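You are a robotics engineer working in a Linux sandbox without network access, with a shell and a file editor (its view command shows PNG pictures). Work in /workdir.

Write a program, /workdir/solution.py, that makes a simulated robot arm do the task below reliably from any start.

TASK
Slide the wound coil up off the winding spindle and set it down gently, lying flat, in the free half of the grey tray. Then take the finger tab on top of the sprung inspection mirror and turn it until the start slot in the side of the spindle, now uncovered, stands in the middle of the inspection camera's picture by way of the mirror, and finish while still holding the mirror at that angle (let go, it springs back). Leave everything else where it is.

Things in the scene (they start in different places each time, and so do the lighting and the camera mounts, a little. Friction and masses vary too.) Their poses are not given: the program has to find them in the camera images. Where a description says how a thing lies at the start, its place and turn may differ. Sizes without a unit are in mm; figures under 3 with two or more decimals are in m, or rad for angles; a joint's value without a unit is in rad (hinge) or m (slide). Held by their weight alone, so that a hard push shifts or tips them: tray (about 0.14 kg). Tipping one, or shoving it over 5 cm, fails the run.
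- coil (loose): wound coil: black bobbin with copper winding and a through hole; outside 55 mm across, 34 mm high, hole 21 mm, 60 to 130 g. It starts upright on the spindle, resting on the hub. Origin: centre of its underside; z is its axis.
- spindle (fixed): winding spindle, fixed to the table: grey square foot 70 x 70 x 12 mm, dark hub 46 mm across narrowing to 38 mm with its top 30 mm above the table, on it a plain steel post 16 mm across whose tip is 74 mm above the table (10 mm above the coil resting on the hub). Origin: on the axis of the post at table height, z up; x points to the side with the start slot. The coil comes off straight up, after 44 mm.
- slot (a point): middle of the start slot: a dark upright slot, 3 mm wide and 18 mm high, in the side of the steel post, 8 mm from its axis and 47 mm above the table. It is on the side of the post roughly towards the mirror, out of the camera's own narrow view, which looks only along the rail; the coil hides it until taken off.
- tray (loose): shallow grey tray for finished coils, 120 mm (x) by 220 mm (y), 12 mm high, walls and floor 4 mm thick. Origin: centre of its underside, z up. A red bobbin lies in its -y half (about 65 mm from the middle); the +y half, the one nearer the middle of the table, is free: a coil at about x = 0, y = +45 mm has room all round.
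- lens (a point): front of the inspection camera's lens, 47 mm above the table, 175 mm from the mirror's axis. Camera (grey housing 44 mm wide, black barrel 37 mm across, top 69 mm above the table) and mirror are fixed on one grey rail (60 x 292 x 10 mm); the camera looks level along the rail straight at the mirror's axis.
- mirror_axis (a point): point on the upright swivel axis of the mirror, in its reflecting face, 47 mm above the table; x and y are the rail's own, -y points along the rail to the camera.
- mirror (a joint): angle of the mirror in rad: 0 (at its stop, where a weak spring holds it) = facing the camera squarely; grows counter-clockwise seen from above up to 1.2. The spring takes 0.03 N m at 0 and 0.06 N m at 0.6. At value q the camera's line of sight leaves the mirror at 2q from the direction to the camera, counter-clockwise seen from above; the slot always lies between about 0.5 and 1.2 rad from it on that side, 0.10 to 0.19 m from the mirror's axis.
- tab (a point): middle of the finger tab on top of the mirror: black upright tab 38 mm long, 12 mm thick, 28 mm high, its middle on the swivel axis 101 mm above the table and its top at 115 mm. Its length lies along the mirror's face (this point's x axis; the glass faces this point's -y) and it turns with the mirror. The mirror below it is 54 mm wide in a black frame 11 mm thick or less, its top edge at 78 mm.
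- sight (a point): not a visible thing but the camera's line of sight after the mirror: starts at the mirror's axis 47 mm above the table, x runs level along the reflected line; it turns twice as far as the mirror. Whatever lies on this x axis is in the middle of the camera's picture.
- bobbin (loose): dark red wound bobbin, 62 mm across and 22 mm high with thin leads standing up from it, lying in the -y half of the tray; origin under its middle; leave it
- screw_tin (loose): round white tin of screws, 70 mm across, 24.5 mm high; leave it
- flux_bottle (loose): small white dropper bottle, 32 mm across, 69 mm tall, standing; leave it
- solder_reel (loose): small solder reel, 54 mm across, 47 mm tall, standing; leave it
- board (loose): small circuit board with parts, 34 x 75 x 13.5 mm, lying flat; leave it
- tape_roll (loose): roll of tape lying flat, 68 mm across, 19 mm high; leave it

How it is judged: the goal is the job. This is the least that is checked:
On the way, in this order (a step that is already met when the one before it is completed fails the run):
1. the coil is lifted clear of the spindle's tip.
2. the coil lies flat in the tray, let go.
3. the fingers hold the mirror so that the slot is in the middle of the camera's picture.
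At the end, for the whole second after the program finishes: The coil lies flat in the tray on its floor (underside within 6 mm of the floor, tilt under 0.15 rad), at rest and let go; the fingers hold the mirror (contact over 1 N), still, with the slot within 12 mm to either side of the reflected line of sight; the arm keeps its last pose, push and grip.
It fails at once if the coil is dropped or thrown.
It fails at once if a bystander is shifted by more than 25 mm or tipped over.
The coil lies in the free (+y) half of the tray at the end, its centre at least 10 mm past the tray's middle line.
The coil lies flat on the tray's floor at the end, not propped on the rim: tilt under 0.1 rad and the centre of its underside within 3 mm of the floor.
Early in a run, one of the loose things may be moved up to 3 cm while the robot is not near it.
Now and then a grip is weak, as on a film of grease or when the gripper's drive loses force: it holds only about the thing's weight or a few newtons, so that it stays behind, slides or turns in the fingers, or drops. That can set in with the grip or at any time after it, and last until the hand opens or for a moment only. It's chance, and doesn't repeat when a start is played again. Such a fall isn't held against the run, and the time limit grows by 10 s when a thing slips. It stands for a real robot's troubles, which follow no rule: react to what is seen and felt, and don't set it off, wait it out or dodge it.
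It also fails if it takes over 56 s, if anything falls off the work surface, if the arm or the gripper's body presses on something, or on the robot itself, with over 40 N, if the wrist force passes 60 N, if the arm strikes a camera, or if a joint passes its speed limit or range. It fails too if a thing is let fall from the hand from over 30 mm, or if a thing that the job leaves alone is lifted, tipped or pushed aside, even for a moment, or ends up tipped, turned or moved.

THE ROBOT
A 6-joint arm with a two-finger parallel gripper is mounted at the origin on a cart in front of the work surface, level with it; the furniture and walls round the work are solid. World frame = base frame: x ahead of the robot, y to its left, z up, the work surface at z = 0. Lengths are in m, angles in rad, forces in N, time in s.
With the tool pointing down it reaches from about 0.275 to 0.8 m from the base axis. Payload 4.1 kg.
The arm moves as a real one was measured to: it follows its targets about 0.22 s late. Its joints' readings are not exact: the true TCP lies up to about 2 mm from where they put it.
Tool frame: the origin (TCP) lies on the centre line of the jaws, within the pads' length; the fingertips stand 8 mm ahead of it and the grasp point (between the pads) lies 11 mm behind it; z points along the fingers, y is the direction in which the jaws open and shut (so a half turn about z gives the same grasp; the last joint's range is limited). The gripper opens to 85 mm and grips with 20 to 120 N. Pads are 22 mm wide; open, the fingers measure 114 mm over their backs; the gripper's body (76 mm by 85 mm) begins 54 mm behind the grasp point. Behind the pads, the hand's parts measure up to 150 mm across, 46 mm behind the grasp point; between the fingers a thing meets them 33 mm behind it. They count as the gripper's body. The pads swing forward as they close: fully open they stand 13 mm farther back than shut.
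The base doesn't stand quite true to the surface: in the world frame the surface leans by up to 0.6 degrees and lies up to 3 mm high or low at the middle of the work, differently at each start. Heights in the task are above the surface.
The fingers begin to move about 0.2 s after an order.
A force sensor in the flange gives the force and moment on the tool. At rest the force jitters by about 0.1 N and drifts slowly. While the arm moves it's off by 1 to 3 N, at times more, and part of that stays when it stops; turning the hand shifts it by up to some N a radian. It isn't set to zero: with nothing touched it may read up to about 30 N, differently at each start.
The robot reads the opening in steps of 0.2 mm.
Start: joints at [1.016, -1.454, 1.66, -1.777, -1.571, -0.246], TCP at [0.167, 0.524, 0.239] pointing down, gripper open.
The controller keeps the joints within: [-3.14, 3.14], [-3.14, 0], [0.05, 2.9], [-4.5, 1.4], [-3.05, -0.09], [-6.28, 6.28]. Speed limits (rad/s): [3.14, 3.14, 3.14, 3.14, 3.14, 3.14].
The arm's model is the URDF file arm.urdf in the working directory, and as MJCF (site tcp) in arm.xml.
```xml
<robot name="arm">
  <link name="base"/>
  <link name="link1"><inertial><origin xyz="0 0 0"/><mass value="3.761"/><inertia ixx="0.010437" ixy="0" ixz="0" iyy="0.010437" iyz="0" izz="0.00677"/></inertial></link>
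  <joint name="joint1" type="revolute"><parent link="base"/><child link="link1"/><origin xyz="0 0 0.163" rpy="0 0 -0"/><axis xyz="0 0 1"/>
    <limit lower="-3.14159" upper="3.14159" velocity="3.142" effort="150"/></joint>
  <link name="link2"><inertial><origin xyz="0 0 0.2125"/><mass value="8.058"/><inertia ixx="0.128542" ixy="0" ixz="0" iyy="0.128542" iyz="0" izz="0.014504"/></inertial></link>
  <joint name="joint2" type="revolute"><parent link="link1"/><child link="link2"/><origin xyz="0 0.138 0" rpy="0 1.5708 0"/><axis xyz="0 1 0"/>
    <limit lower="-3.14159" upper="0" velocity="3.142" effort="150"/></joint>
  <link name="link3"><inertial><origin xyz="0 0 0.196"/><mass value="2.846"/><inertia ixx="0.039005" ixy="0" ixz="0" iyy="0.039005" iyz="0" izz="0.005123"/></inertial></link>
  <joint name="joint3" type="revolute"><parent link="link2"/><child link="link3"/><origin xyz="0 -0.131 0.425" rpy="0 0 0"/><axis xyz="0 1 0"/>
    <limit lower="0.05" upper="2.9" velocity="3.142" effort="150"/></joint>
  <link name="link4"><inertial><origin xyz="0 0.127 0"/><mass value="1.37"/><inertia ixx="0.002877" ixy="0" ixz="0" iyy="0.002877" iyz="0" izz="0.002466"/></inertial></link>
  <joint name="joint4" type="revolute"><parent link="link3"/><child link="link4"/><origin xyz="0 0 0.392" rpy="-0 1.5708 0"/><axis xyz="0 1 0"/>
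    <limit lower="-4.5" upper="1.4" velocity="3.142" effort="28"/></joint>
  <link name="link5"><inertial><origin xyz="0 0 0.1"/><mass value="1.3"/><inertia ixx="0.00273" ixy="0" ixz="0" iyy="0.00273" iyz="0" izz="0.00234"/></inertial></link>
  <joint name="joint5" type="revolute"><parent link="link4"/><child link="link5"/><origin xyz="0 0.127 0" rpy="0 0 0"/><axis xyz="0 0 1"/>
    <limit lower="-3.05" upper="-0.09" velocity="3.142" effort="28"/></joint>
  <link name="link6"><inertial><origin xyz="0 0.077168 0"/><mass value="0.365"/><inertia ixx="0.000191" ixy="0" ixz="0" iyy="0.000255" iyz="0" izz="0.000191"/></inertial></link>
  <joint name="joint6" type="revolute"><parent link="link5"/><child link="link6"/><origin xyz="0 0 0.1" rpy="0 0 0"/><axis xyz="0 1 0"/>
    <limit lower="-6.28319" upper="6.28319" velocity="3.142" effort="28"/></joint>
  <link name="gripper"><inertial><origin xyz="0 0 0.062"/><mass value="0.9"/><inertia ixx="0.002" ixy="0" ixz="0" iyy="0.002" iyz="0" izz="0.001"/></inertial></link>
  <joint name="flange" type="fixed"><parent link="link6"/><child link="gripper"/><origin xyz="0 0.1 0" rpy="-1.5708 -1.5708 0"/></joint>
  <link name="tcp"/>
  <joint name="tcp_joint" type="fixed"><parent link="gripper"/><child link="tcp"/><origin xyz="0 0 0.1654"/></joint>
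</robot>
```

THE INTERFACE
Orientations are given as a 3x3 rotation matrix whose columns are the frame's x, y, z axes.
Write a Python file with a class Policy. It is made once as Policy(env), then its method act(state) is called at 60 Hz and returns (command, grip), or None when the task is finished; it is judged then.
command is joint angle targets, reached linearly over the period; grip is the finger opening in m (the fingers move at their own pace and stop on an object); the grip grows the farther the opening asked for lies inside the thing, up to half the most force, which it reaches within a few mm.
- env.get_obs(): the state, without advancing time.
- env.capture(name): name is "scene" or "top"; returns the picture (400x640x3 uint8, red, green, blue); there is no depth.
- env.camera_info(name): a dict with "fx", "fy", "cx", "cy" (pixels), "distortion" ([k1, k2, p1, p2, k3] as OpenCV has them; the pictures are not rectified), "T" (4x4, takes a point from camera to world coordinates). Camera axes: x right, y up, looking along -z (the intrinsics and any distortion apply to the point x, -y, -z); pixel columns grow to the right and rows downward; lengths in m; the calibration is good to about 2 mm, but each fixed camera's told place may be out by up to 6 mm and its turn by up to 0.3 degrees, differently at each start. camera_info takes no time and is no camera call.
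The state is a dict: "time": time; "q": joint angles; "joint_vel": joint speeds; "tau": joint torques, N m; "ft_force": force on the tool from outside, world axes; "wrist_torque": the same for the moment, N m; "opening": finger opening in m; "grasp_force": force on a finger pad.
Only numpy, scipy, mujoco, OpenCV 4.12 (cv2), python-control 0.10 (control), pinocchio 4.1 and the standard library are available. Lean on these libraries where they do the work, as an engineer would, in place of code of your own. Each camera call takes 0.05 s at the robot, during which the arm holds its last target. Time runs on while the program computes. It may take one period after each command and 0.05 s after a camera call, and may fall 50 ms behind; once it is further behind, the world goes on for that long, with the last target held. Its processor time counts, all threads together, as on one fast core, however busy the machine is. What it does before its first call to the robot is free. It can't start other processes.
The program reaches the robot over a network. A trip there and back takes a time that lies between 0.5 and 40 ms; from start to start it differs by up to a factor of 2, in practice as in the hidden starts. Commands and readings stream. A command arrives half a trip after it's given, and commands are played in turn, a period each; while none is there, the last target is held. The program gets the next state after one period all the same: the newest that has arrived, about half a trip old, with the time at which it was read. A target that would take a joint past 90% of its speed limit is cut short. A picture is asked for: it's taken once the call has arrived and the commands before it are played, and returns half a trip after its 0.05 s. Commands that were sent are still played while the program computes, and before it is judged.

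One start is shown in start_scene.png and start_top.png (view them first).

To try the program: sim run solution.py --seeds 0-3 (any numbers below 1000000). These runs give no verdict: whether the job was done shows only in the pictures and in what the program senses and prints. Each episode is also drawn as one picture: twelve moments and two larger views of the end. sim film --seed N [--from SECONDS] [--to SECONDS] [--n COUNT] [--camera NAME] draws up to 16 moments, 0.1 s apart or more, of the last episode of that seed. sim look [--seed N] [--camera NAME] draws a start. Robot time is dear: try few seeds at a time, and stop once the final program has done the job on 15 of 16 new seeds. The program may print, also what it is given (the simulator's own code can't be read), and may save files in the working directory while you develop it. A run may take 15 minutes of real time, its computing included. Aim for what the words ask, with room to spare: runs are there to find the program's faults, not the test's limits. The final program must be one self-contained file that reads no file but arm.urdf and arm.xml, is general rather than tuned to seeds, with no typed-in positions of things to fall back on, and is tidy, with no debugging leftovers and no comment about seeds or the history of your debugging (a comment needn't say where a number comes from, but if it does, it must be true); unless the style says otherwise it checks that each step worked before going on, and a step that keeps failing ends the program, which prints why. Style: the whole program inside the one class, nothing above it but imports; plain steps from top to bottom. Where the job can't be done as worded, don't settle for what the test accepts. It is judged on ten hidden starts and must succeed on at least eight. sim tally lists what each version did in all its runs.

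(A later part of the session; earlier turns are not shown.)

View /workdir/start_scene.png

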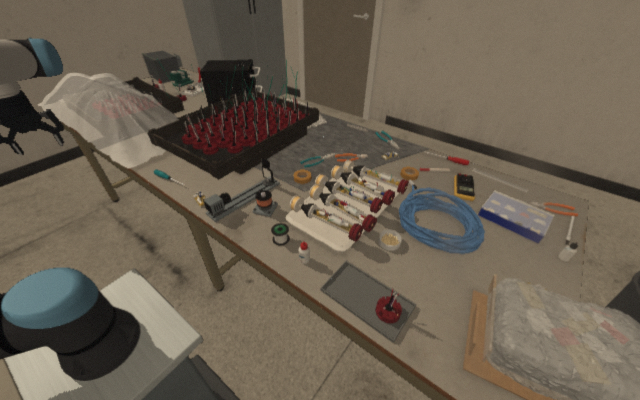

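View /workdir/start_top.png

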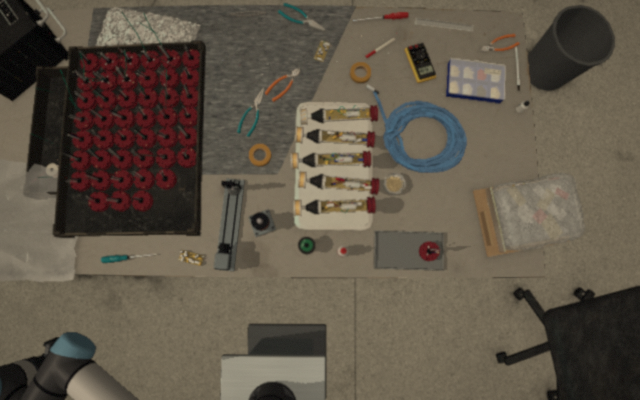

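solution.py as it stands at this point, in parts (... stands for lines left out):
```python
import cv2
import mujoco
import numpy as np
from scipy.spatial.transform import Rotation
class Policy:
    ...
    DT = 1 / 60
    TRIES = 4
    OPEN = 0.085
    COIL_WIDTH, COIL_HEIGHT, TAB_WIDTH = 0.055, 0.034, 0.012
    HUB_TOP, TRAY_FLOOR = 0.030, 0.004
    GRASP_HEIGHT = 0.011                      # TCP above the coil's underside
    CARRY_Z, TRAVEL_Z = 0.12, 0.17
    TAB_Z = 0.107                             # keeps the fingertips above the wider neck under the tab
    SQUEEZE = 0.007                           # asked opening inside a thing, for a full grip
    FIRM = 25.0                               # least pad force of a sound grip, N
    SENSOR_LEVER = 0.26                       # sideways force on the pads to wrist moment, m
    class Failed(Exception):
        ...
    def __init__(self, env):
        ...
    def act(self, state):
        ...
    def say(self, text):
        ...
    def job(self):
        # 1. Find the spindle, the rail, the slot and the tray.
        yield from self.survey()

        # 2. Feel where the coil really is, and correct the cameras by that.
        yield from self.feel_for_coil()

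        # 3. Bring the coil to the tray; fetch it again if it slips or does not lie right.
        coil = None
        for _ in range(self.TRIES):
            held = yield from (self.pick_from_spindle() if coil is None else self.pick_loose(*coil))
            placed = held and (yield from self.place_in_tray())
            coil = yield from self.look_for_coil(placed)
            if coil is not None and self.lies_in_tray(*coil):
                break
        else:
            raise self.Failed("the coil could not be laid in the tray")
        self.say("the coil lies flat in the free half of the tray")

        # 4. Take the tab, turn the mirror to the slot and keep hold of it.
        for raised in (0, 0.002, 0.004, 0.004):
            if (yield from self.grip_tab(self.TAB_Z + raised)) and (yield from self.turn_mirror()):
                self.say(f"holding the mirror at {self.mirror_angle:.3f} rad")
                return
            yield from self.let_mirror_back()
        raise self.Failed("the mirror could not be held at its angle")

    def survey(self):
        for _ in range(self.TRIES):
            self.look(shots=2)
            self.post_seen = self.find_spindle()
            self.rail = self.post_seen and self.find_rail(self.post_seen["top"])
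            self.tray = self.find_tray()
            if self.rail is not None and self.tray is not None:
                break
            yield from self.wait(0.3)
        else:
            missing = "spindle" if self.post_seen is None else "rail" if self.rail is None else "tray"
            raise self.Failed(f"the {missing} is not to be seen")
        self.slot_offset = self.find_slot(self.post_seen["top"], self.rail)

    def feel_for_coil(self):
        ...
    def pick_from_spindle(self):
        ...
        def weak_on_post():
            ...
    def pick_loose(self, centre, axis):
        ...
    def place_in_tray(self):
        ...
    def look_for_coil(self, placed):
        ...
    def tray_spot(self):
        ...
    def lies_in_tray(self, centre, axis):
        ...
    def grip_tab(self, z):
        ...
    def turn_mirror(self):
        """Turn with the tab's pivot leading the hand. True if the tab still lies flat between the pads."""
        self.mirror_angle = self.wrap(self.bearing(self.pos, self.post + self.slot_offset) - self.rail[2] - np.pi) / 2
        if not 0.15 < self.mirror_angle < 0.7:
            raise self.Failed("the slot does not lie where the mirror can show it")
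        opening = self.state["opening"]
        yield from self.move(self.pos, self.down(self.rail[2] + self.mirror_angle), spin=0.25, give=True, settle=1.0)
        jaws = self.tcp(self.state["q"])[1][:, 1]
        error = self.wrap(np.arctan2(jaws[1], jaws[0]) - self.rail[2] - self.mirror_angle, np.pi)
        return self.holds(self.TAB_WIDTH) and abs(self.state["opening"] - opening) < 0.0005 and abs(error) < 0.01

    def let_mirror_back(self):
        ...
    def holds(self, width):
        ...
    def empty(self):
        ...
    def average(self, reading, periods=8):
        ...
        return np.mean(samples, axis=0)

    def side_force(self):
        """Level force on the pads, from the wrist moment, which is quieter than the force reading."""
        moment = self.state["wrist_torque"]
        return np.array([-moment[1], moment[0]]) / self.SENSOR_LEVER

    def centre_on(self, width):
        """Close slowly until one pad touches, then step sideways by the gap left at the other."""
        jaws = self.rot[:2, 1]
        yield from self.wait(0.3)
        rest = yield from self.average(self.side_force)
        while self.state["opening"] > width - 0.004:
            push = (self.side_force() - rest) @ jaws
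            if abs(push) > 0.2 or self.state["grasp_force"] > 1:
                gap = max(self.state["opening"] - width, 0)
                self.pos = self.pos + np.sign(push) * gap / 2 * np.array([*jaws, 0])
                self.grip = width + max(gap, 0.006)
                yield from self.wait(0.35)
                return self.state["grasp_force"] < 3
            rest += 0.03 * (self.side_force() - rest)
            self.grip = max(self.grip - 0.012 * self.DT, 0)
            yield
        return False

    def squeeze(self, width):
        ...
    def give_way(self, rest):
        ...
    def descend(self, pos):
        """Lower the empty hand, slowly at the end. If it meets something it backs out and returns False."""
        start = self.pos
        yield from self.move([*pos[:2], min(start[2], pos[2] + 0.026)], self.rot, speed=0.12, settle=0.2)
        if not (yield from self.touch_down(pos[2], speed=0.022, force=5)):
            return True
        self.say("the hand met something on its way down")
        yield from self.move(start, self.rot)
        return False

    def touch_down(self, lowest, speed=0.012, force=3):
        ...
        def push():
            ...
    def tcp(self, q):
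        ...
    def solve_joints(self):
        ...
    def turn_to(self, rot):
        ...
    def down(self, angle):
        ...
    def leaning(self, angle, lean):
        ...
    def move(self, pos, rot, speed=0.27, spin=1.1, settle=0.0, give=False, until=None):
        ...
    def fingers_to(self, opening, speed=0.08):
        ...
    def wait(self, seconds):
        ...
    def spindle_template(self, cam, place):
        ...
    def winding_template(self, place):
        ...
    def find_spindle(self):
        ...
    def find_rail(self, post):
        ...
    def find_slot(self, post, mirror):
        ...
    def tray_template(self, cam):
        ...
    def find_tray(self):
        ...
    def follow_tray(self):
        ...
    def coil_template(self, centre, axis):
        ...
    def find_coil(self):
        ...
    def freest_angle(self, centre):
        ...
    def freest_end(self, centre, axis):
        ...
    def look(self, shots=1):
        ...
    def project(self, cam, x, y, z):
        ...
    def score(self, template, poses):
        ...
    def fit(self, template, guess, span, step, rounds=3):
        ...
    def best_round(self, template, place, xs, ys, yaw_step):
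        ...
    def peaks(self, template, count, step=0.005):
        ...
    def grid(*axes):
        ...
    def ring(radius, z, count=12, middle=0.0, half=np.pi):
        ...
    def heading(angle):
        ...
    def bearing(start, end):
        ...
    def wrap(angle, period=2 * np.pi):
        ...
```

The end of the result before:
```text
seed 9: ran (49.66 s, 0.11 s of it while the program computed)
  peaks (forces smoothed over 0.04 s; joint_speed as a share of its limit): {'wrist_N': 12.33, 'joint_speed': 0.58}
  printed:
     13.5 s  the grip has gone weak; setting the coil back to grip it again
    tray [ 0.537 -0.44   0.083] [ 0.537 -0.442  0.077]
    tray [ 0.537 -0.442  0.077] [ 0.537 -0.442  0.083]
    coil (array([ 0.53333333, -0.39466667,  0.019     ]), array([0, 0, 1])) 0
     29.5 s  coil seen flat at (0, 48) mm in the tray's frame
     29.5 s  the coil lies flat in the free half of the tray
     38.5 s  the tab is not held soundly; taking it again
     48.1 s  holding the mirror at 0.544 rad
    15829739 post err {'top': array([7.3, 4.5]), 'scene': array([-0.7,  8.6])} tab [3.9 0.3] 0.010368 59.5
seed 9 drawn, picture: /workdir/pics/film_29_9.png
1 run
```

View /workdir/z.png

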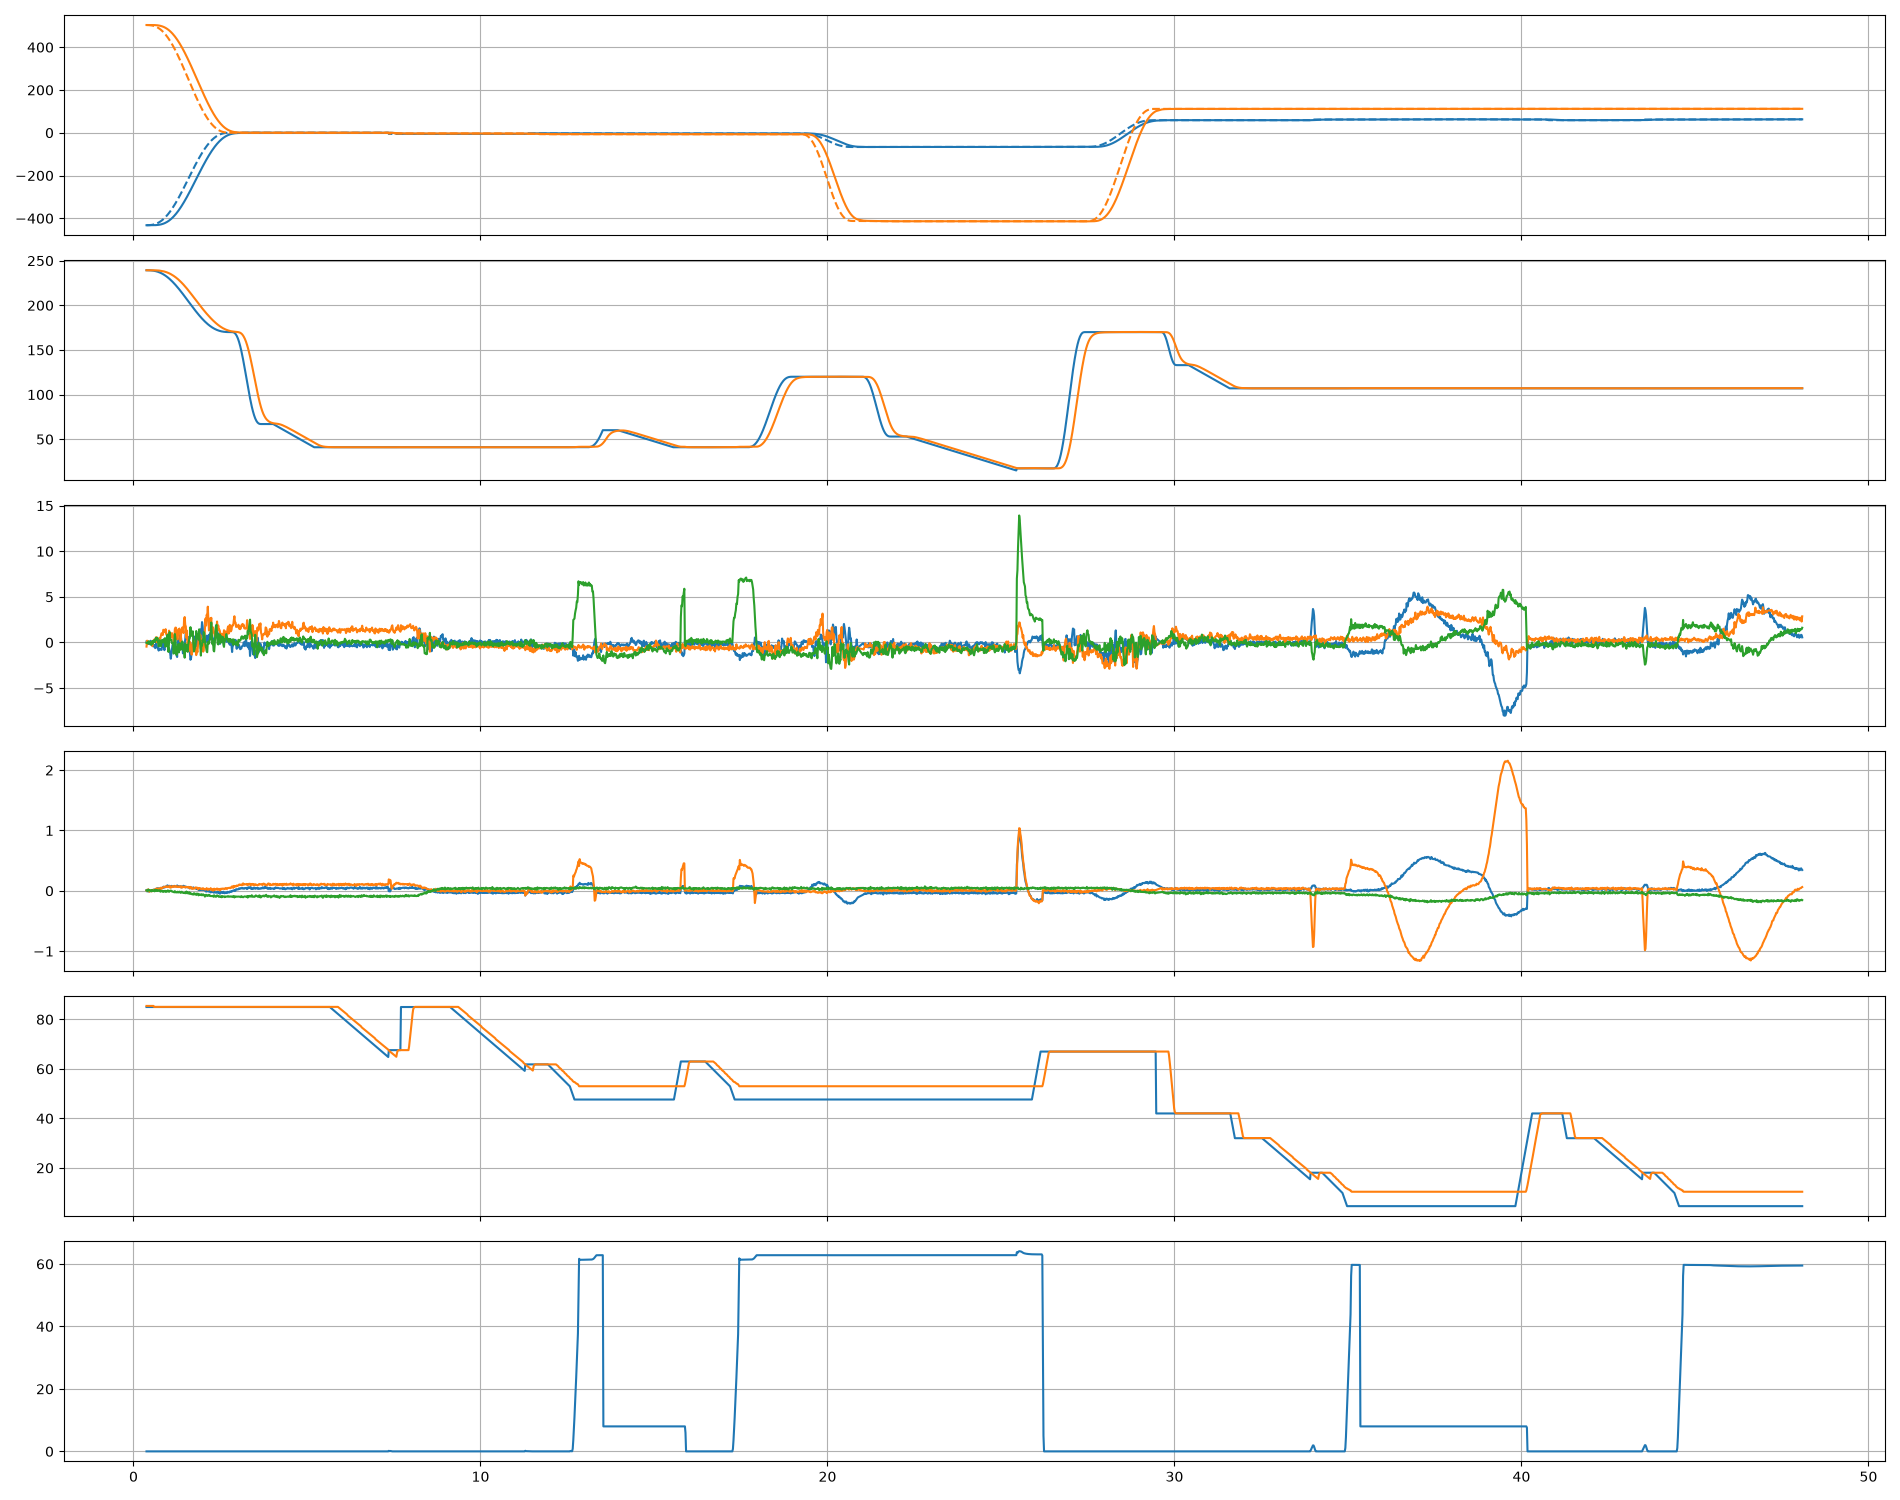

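```bash
cd /workdir; python3 - <<'E'
s=open('solution.py').read()
def rep(a,b):
    global s
    assert s.count(a)==1,a
    s=s.replace(a,b)
rep("min(start[2], pos[2] + 0.026)","np.clip(start[2], pos[2], pos[2] + 0.026)")
rep('''        yield from self.move(self.pos, self.down(self.rail[2] + self.mirror_angle), spin=0.25, give=True, settle=1.0)
''','''        yield from self.move(self.pos, self.down(self.rail[2] + self.mirror_angle), spin=0.25, give=True, settle=1.0,
                             until=lambda: not self.holds(self.TAB_WIDTH))
''')
rep("        for raised in (0, 0.002, 0.004, 0.004):\n","        for raised in (0, 0.001, 0.003, 0.004):\n")
rep('''            self.rail = self.post_seen and self.find_rail(self.post_seen["top"])''','''            self.rail = None if self.post_seen is None else self.find_rail(self.post_seen["top"])''')
rep('''    def centre_on(self, width):
        """Close slowly until one pad touches, then step sideways by the gap left at the other."""''','''    def centre_on(self, width):
        """Close slowly until one pad touches, then step sideways so that both stand equally clear.
        True if a thing of this width is then free between them."""''')
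open('solution.py','w').write(s)
E
sed -n 1,330p solution.py; awk 'length>125' solution.py
```

```bash
cd /workdir; sim run solution.py --seeds 100-107
```

```text
import cv2
import mujoco
import numpy as np
from scipy.spatial.transform import Rotation


class Policy:
    """Moves the coil from the spindle to the tray, then aims the mirror at the start slot.

    The cameras say roughly where things are and the pads' first touch says exactly. Each step is
    a generator that sets the hand's target (pos, rot, grip) and yields once per control period.
    """

    DT = 1 / 60
    TRIES = 4
    OPEN = 0.085
    COIL_WIDTH, COIL_HEIGHT, TAB_WIDTH = 0.055, 0.034, 0.012
    HUB_TOP, TRAY_FLOOR = 0.030, 0.004
    GRASP_HEIGHT = 0.011                      # TCP above the coil's underside
    CARRY_Z, TRAVEL_Z = 0.12, 0.17
    TAB_Z = 0.107                             # keeps the fingertips above the wider neck under the tab
    SQUEEZE = 0.007                           # asked opening inside a thing, for a full grip
    FIRM = 25.0                               # least pad force of a sound grip, N
    SENSOR_LEVER = 0.26                       # sideways force on the pads to wrist moment, m

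    class Failed(Exception):
        """A step that cannot be done."""

    def __init__(self, env):
        self.env = env
        self.model = mujoco.MjModel.from_xml_path("arm.xml")
        self.data = mujoco.MjData(self.model)
        self.cameras = {cam: dict(env.camera_info(cam)) for cam in ("top", "scene")}
        self.state = env.get_obs()
        self.q = np.array(self.state["q"])
        self.pos, self.rot = self.tcp(self.q)
        self.home = self.pos.copy()
        self.grip = self.OPEN
        self.lean = 0.0
        self.view = {}
        self.steps = self.job()

    def act(self, state):
        self.state = state
        try:
            next(self.steps)
        except StopIteration:
            return None
        except self.Failed as reason:
            self.say(f"giving up: {reason}")
            return None
        return self.solve_joints(), self.grip

    def say(self, text):
        print(f"{self.state['time']:5.1f} s  {text}")

    # ------------------------------------------------------------------ the job

    def job(self):
        # 1. Find the spindle, the rail, the slot and the tray.
        yield from self.survey()

        # 2. Feel where the coil really is, and correct the cameras by that.
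        yield from self.feel_for_coil()

        # 3. Bring the coil to the tray; fetch it again if it slips or does not lie right.
        coil = None
        for _ in range(self.TRIES):
            held = yield from (self.pick_from_spindle() if coil is None else self.pick_loose(*coil))
            placed = held and (yield from self.place_in_tray())
            coil = yield from self.look_for_coil(placed)
            if coil is not None and self.lies_in_tray(*coil):
                break
        else:
            raise self.Failed("the coil could not be laid in the tray")
        self.say("the coil lies flat in the free half of the tray")

        # 4. Take the tab, turn the mirror to the slot and keep hold of it.
        for raised in (0, 0.001, 0.003, 0.004):
            if (yield from self.grip_tab(self.TAB_Z + raised)) and (yield from self.turn_mirror()):
                self.say(f"holding the mirror at {self.mirror_angle:.3f} rad")
                return
            yield from self.let_mirror_back()
        raise self.Failed("the mirror could not be held at its angle")

    def survey(self):
        for _ in range(self.TRIES):
            self.look(shots=2)
            self.post_seen = self.find_spindle()
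            self.rail = None if self.post_seen is None else self.find_rail(self.post_seen["top"])
            self.tray = self.find_tray()
            if self.rail is not None and self.tray is not None:
                break
            yield from self.wait(0.3)
        else:
            missing = "spindle" if self.post_seen is None else "rail" if self.rail is None else "tray"
            raise self.Failed(f"the {missing} is not to be seen")
        self.slot_offset = self.find_slot(self.post_seen["top"], self.rail)

    def feel_for_coil(self):
        """Touch the coil from two directions. Ends with the open fingers centred round it."""
        guess = (self.post_seen["top"] + self.post_seen["scene"]) / 2
        angles = self.rail[2] + np.array([0.55, -0.55])
        z = self.HUB_TOP + self.GRASP_HEIGHT
        for shift in (0, 0.008, -0.008):
            start = guess + shift * self.heading(angles[0])
            yield from self.move([*start, self.TRAVEL_Z], self.down(angles[0]))
            if (yield from self.descend([*start, z])):
                break
        else:
            raise self.Failed("the fingers do not pass down beside the coil")
        along = []
        for angle in angles:
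            self.grip = self.OPEN
            yield from self.move(self.pos, self.down(angle))
            if not (yield from self.centre_on(self.COIL_WIDTH)):
                raise self.Failed("no coil is felt on the spindle")
            along.append(self.pos[:2] @ self.heading(angle))
        self.post = np.linalg.solve([self.heading(angle) for angle in angles], along)
        for cam, seen in self.post_seen.items():
            self.cameras[cam]["T"] = np.array(self.cameras[cam]["T"])
            self.cameras[cam]["T"][:2, 3] += self.post - seen
        self.rail[:2] += self.post - self.post_seen["top"]
        self.tray[:2] += self.post - guess
        self.spindle_grasp = np.array([*self.post, z]), self.rot

    def pick_from_spindle(self):
        """Grip the coil and slide it up off the post. True if it came along."""
        pos, rot = self.spindle_grasp
        if np.linalg.norm(self.pos - pos) > 0.02:
            self.grip = self.OPEN
            yield from self.move([*pos[:2], self.pos[2]], rot)
            if not (yield from self.descend(pos)):
                return False
            yield from self.fingers_to(self.COIL_WIDTH + 0.012)
        yield from self.move(pos, rot, settle=0.2)
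        self.lean = 0.0

        def weak_on_post():
            return not self.holds(self.COIL_WIDTH) and self.pos[2] < pos[2] + 0.04

        for _ in range(self.TRIES):
            if not (yield from self.squeeze(self.COIL_WIDTH)):
                return False
            if (yield from self.move([*pos[:2], self.CARRY_Z], rot, speed=0.06, give=True, settle=0.2, until=weak_on_post)):
                return not self.empty()
            self.say("the grip has gone weak; setting the coil back to grip it again")
            yield from self.wait(0.3)
            yield from self.touch_down(pos[2])
            yield from self.fingers_to(self.COIL_WIDTH + 0.008)
            if not (yield from self.descend(pos)):
                return False
        return False

    def pick_loose(self, centre, axis):
        """Take up a coil that has fallen or lies wrongly. True if it came along. One on its side is
        taken with the hand leaning by 45 degrees; leaning the other way then stands it up."""
        if axis[2] > 0.9:
            self.lean = 0.0
            rot = self.down(self.freest_angle(centre))
            pos = centre + [0, 0, self.GRASP_HEIGHT - self.COIL_HEIGHT / 2 + 0.003]
        else:
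            self.lean = np.pi / 4
            rot = self.leaning(self.freest_end(centre, axis) + np.pi, self.lean)
            pos = centre + 0.002 * rot[:, 2]
        self.grip = self.OPEN
        yield from self.move([*pos[:2], self.TRAVEL_Z], rot)
        if not (yield from self.descend(pos)):
            return False
        yield from self.fingers_to(self.COIL_WIDTH + 0.012, speed=0.04)
        if not (yield from self.squeeze(self.COIL_WIDTH)):
            return False
        yield from self.move([*self.pos[:2], self.CARRY_Z], rot, speed=0.1, settle=0.2)
        if self.lean:
            over = Rotation.from_rotvec(np.cross(rot[:, 2], [0, 0, -1]) / np.sin(self.lean) * 2 * self.lean)
            yield from self.move(self.pos, over.as_matrix() @ rot, until=self.empty)
        return not self.empty()

    def place_in_tray(self):
        """Carry the coil over, lower it until the floor is felt and let go. False if it is lost on the way."""
        if self.lean:
            # The hand leans across the tray, clear of the bobbin, and only turns about the upright to get there.
            turn = self.wrap(self.tray[2] - self.bearing([0, 0], self.rot[:2, 2]), np.pi)
            rot = Rotation.from_rotvec([0, 0, turn]).as_matrix() @ self.rot
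        else:
            rot = min((self.down(self.tray[2] + side * 0.65) for side in (1, -1)), key=self.turn_to)
        if not (yield from self.move([*self.tray_spot(), self.CARRY_Z], rot, until=self.empty, settle=0.1)):
            return False
        self.look()
        self.tray = self.follow_tray()
        # The slow part starts high enough for a coil that has slid down to the fingertips.
        floor = self.TRAY_FLOOR + self.GRASP_HEIGHT
        if not (yield from self.move([*self.tray_spot(), floor + 0.038], rot, speed=0.08, until=self.empty, settle=0.3)):
            return False
        if not (yield from self.touch_down(floor - 0.015)):
            self.say("the tray's floor was not felt")
        yield from self.fingers_to(self.COIL_WIDTH + 0.012)
        return True

    def look_for_coil(self, placed):
        """Get the hand out of the way. Returns the coil's (centre, axis), or None if it is on the spindle."""
        if not placed:
            self.say("the coil is not in the hand")
            yield from self.fingers_to(self.COIL_WIDTH + 0.015)
        yield from self.move([*self.pos[:2], self.TRAVEL_Z], self.rot)
        if not placed and np.linalg.norm(self.pos[:2] - self.post) < 0.05:
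            self.look()
            if self.score([self.winding_template(self.post)], [*self.post, 0])[0] > 0.7:
                return None
        lookout = [*self.rail[:2], self.TRAVEL_Z] if placed else [*(self.rail[:2] + self.home[:2]) / 2, self.home[2]]
        yield from self.move(lookout, self.down(self.rail[2]))
        for _ in range(self.TRIES):
            self.look()
            self.tray, coil = self.follow_tray(), self.find_coil()
            if coil is not None:
                on_post = np.linalg.norm(coil[0][:2] - self.post) < 0.012 and coil[1][2] > 0.9
                return None if on_post else coil
            yield from self.move(self.home, self.rot, settle=0.3)
        raise self.Failed("the coil is not to be seen")

    def tray_spot(self):
        return self.tray[:2] + 0.048 * self.heading(self.tray[2] + np.pi / 2)

    def lies_in_tray(self, centre, axis):
        offset = centre[:2] - self.tray[:2]
        x, y = offset @ self.heading(self.tray[2]), offset @ self.heading(self.tray[2] + np.pi / 2)
        flat = axis[2] > 0.9
        self.say(f"coil seen {'flat' if flat else 'on its side'} at ({x * 1000:.0f}, {y * 1000:.0f}) mm in the tray's frame")
        return flat and abs(x) < 0.022 and 0.02 < y < 0.072

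    def grip_tab(self, z):
        self.grip = self.TAB_WIDTH + 0.03
        rot = self.down(self.rail[2])
        yield from self.move([*self.rail[:2], self.pos[2]], rot)
        if not (yield from self.descend([*self.rail[:2], z])):
            return False
        yield from self.fingers_to(self.TAB_WIDTH + 0.02)
        return (yield from self.centre_on(self.TAB_WIDTH)) and (yield from self.squeeze(self.TAB_WIDTH))

    def turn_mirror(self):
        """Turn with the tab's pivot leading the hand. True if the tab still lies flat between the pads."""
        self.mirror_angle = self.wrap(self.bearing(self.pos, self.post + self.slot_offset) - self.rail[2] - np.pi) / 2
        if not 0.15 < self.mirror_angle < 0.7:
            raise self.Failed("the slot does not lie where the mirror can show it")
        opening = self.state["opening"]
        yield from self.move(self.pos, self.down(self.rail[2] + self.mirror_angle), spin=0.25, give=True, settle=1.0,
                             until=lambda: not self.holds(self.TAB_WIDTH))
        jaws = self.tcp(self.state["q"])[1][:, 1]
        error = self.wrap(np.arctan2(jaws[1], jaws[0]) - self.rail[2] - self.mirror_angle, np.pi)
        return self.holds(self.TAB_WIDTH) and abs(self.state["opening"] - opening) < 0.0005 and abs(error) < 0.01

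    def let_mirror_back(self):
        self.say("the tab is not held soundly; taking it again")
        yield from self.move(self.pos, self.down(self.rail[2]), spin=0.5, give=True, settle=0.2)
        yield from self.fingers_to(self.TAB_WIDTH + 0.03)

    # ------------------------------------------------------------------ touch

    def holds(self, width):
        return abs(self.state["opening"] - width) < 0.005 and self.state["grasp_force"] > self.FIRM

    def empty(self):
        return self.state["opening"] < self.grip + 0.001 and self.state["grasp_force"] < 0.5

    def average(self, reading, periods=8):
        samples = []
        for _ in range(periods):
            samples.append(reading())
            yield
        return np.mean(samples, axis=0)

    def side_force(self):
        """Level force on the pads, from the wrist moment, which is quieter than the force reading."""
        moment = self.state["wrist_torque"]
        return np.array([-moment[1], moment[0]]) / self.SENSOR_LEVER

    def centre_on(self, width):
        """Close slowly until one pad touches, then step sideways so that both stand equally clear.
        True if a thing of this width is then free between them."""
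        jaws = self.rot[:2, 1]
        yield from self.wait(0.3)
        rest = yield from self.average(self.side_force)
        while self.state["opening"] > width - 0.004:
            push = (self.side_force() - rest) @ jaws
            if abs(push) > 0.2 or self.state["grasp_force"] > 1:
                gap = max(self.state["opening"] - width, 0)
                self.pos = self.pos + np.sign(push) * gap / 2 * np.array([*jaws, 0])
                self.grip = width + max(gap, 0.006)
                yield from self.wait(0.35)
                return self.state["grasp_force"] < 3
            rest += 0.03 * (self.side_force() - rest)
            self.grip = max(self.grip - 0.012 * self.DT, 0)
            yield
        return False

    def squeeze(self, width):
        """Close on a thing, yielding to it; open and close again if the grip is weak. True once it is firm."""
        rest = self.side_force()
        for _ in range(self.TRIES):
            while self.grip > width - self.SQUEEZE:
                if np.linalg.norm(self.side_force() - rest) > 12:
                    self.say("one pad presses too hard")
                    self.grip = self.state["opening"] + 0.006
                    break
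                self.grip -= (0.014 if self.grip > width - 0.002 else 0.04) * self.DT
                self.pos = self.pos + self.give_way(rest)
                yield
            for _ in range(21):
                self.pos = self.pos + self.give_way(rest)
                yield
            if self.holds(width):
                return True
            if self.empty():
                return False
            self.say("the grip is not firm")
            yield from self.fingers_to(max(self.grip, width + 0.008))
        return False

    def give_way(self, rest):
        """The step for one period by which the hand yields to a sideways force of over 1 N."""
        push = self.side_force() - rest
        return np.array([*(push - np.clip(push, -1, 1)), 0]) * 0.00015 * self.DT

    def descend(self, pos):
        """Lower the empty hand, slowly at the end. If it meets something it backs out and returns False."""
        start = self.pos
        yield from self.move([*pos[:2], np.clip(start[2], pos[2], pos[2] + 0.026)], self.rot, speed=0.12, settle=0.2)
        if not (yield from self.touch_down(pos[2], speed=0.022, force=5)):
            return True
        self.say("the hand met something on its way down")
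        return Rotation.from_rotvec([*(-lean * self.heading(angle + np.pi / 2)), 0]).as_matrix() @ self.down(angle + np.pi / 2)
        return [(cam, "dark", ring(0.02, 0.064), 1), (cam, "dark", ring(0.003, 0.069, 4), -0.5), self.winding_template(place)]
        parts += [("flange", face + [0, 0, end * self.COIL_HEIGHT / 2], np.tile([0, 0, end], (len(face), 1))) for end in (1, -1)]
                    template.append((cam, feature, turn.apply(points[seen]) + [0, 0, centre[2]], facing[seen] * seen.sum() / 50))
```

```text
seed 100: ran (36.43 s, 0.17 s of it while the program computed)
  peaks (forces smoothed over 0.04 s; joint_speed as a share of its limit): {'wrist_N': 13.46, 'joint_speed': 0.58}
  printed:
     26.2 s  coil seen flat at (-1, 47) mm in the tray's frame
     26.2 s  the coil lies flat in the free half of the tray
     35.1 s  holding the mirror at 0.485 rad
seed 101: ran (35.69 s, 0.09 s of it while the program computed)
  peaks (forces smoothed over 0.04 s; joint_speed as a share of its limit): {'wrist_N': 15.66, 'joint_speed': 0.58}
  printed:
     25.6 s  coil seen flat at (1, 52) mm in the tray's frame
     25.6 s  the coil lies flat in the free half of the tray
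     34.4 s  holding the mirror at 0.443 rad
seed 102: ran (39.18 s, 0.08 s of it while the program computed)
  peaks (forces smoothed over 0.04 s; joint_speed as a share of its limit): {'wrist_N': 13.7, 'joint_speed': 0.58}
  printed:
     14.2 s  the grip has gone weak; setting the coil back to grip it again
     28.9 s  coil seen flat at (1, 48) mm in the tray's frame
     28.9 s  the coil lies flat in the free half of the tray
     37.9 s  holding the mirror at 0.443 rad
seed 103: ran (36.23 s, 0.21 s of it while the program computed)
  peaks (forces smoothed over 0.04 s; joint_speed as a share of its limit): {'wrist_N': 14.57, 'joint_speed': 0.58}
  printed:
     26.5 s  coil seen flat at (-0, 51) mm in the tray's frame
     26.5 s  the coil lies flat in the free half of the tray
     34.9 s  holding the mirror at 0.384 rad
seed 104: ran (35.71 s, 0.17 s of it while the program computed)
  peaks (forces smoothed over 0.04 s; joint_speed as a share of its limit): {'wrist_N': 13.35, 'joint_speed': 0.58}
  printed:
     25.9 s  coil seen flat at (1, 52) mm in the tray's frame
     25.9 s  the coil lies flat in the free half of the tray
     34.4 s  holding the mirror at 0.419 rad
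seed 105: ran (34.48 s, 0.21 s of it while the program computed)
  peaks (forces smoothed over 0.04 s; joint_speed as a share of its limit): {'wrist_N': 13.52, 'joint_speed': 0.58}
  printed:
     24.6 s  coil seen flat at (-1, 49) mm in the tray's frame
     24.6 s  the coil lies flat in the free half of the tray
     33.2 s  holding the mirror at 0.363 rad
seed 106: ran (37.73 s, 0.16 s of it while the program computed)
  peaks (forces smoothed over 0.04 s; joint_speed as a share of its limit): {'wrist_N': 12.64, 'joint_speed': 0.58}
  printed:
     27.3 s  coil seen flat at (2, 49) mm in the tray's frame
     27.3 s  the coil lies flat in the free half of the tray
     36.4 s  holding the mirror at 0.500 rad
seed 107: ran (37.23 s, 0.14 s of it while the program computed)
  peaks (forces smoothed over 0.04 s; joint_speed as a share of its limit): {'wrist_N': 14.44, 'joint_speed': 0.58}
  printed:
     26.5 s  coil seen flat at (5, 48) mm in the tray's frame
     26.5 s  the coil lies flat in the free half of the tray
     35.9 s  holding the mirror at 0.508 rad
seed 100 drawn, picture: /workdir/pics/film_37_100.png
seed 101 drawn, picture: /workdir/pics/film_37_101.png
seed 102 drawn, picture: /workdir/pics/film_37_102.png
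seed 103 drawn, picture: /workdir/pics/film_37_103.png
seed 104 drawn, picture: /workdir/pics/film_37_104.png
seed 105 drawn, picture: /workdir/pics/film_37_105.png
seed 106 drawn, picture: /workdir/pics/film_37_106.png
seed 107 drawn, picture: /workdir/pics/film_37_107.png
8 run
```

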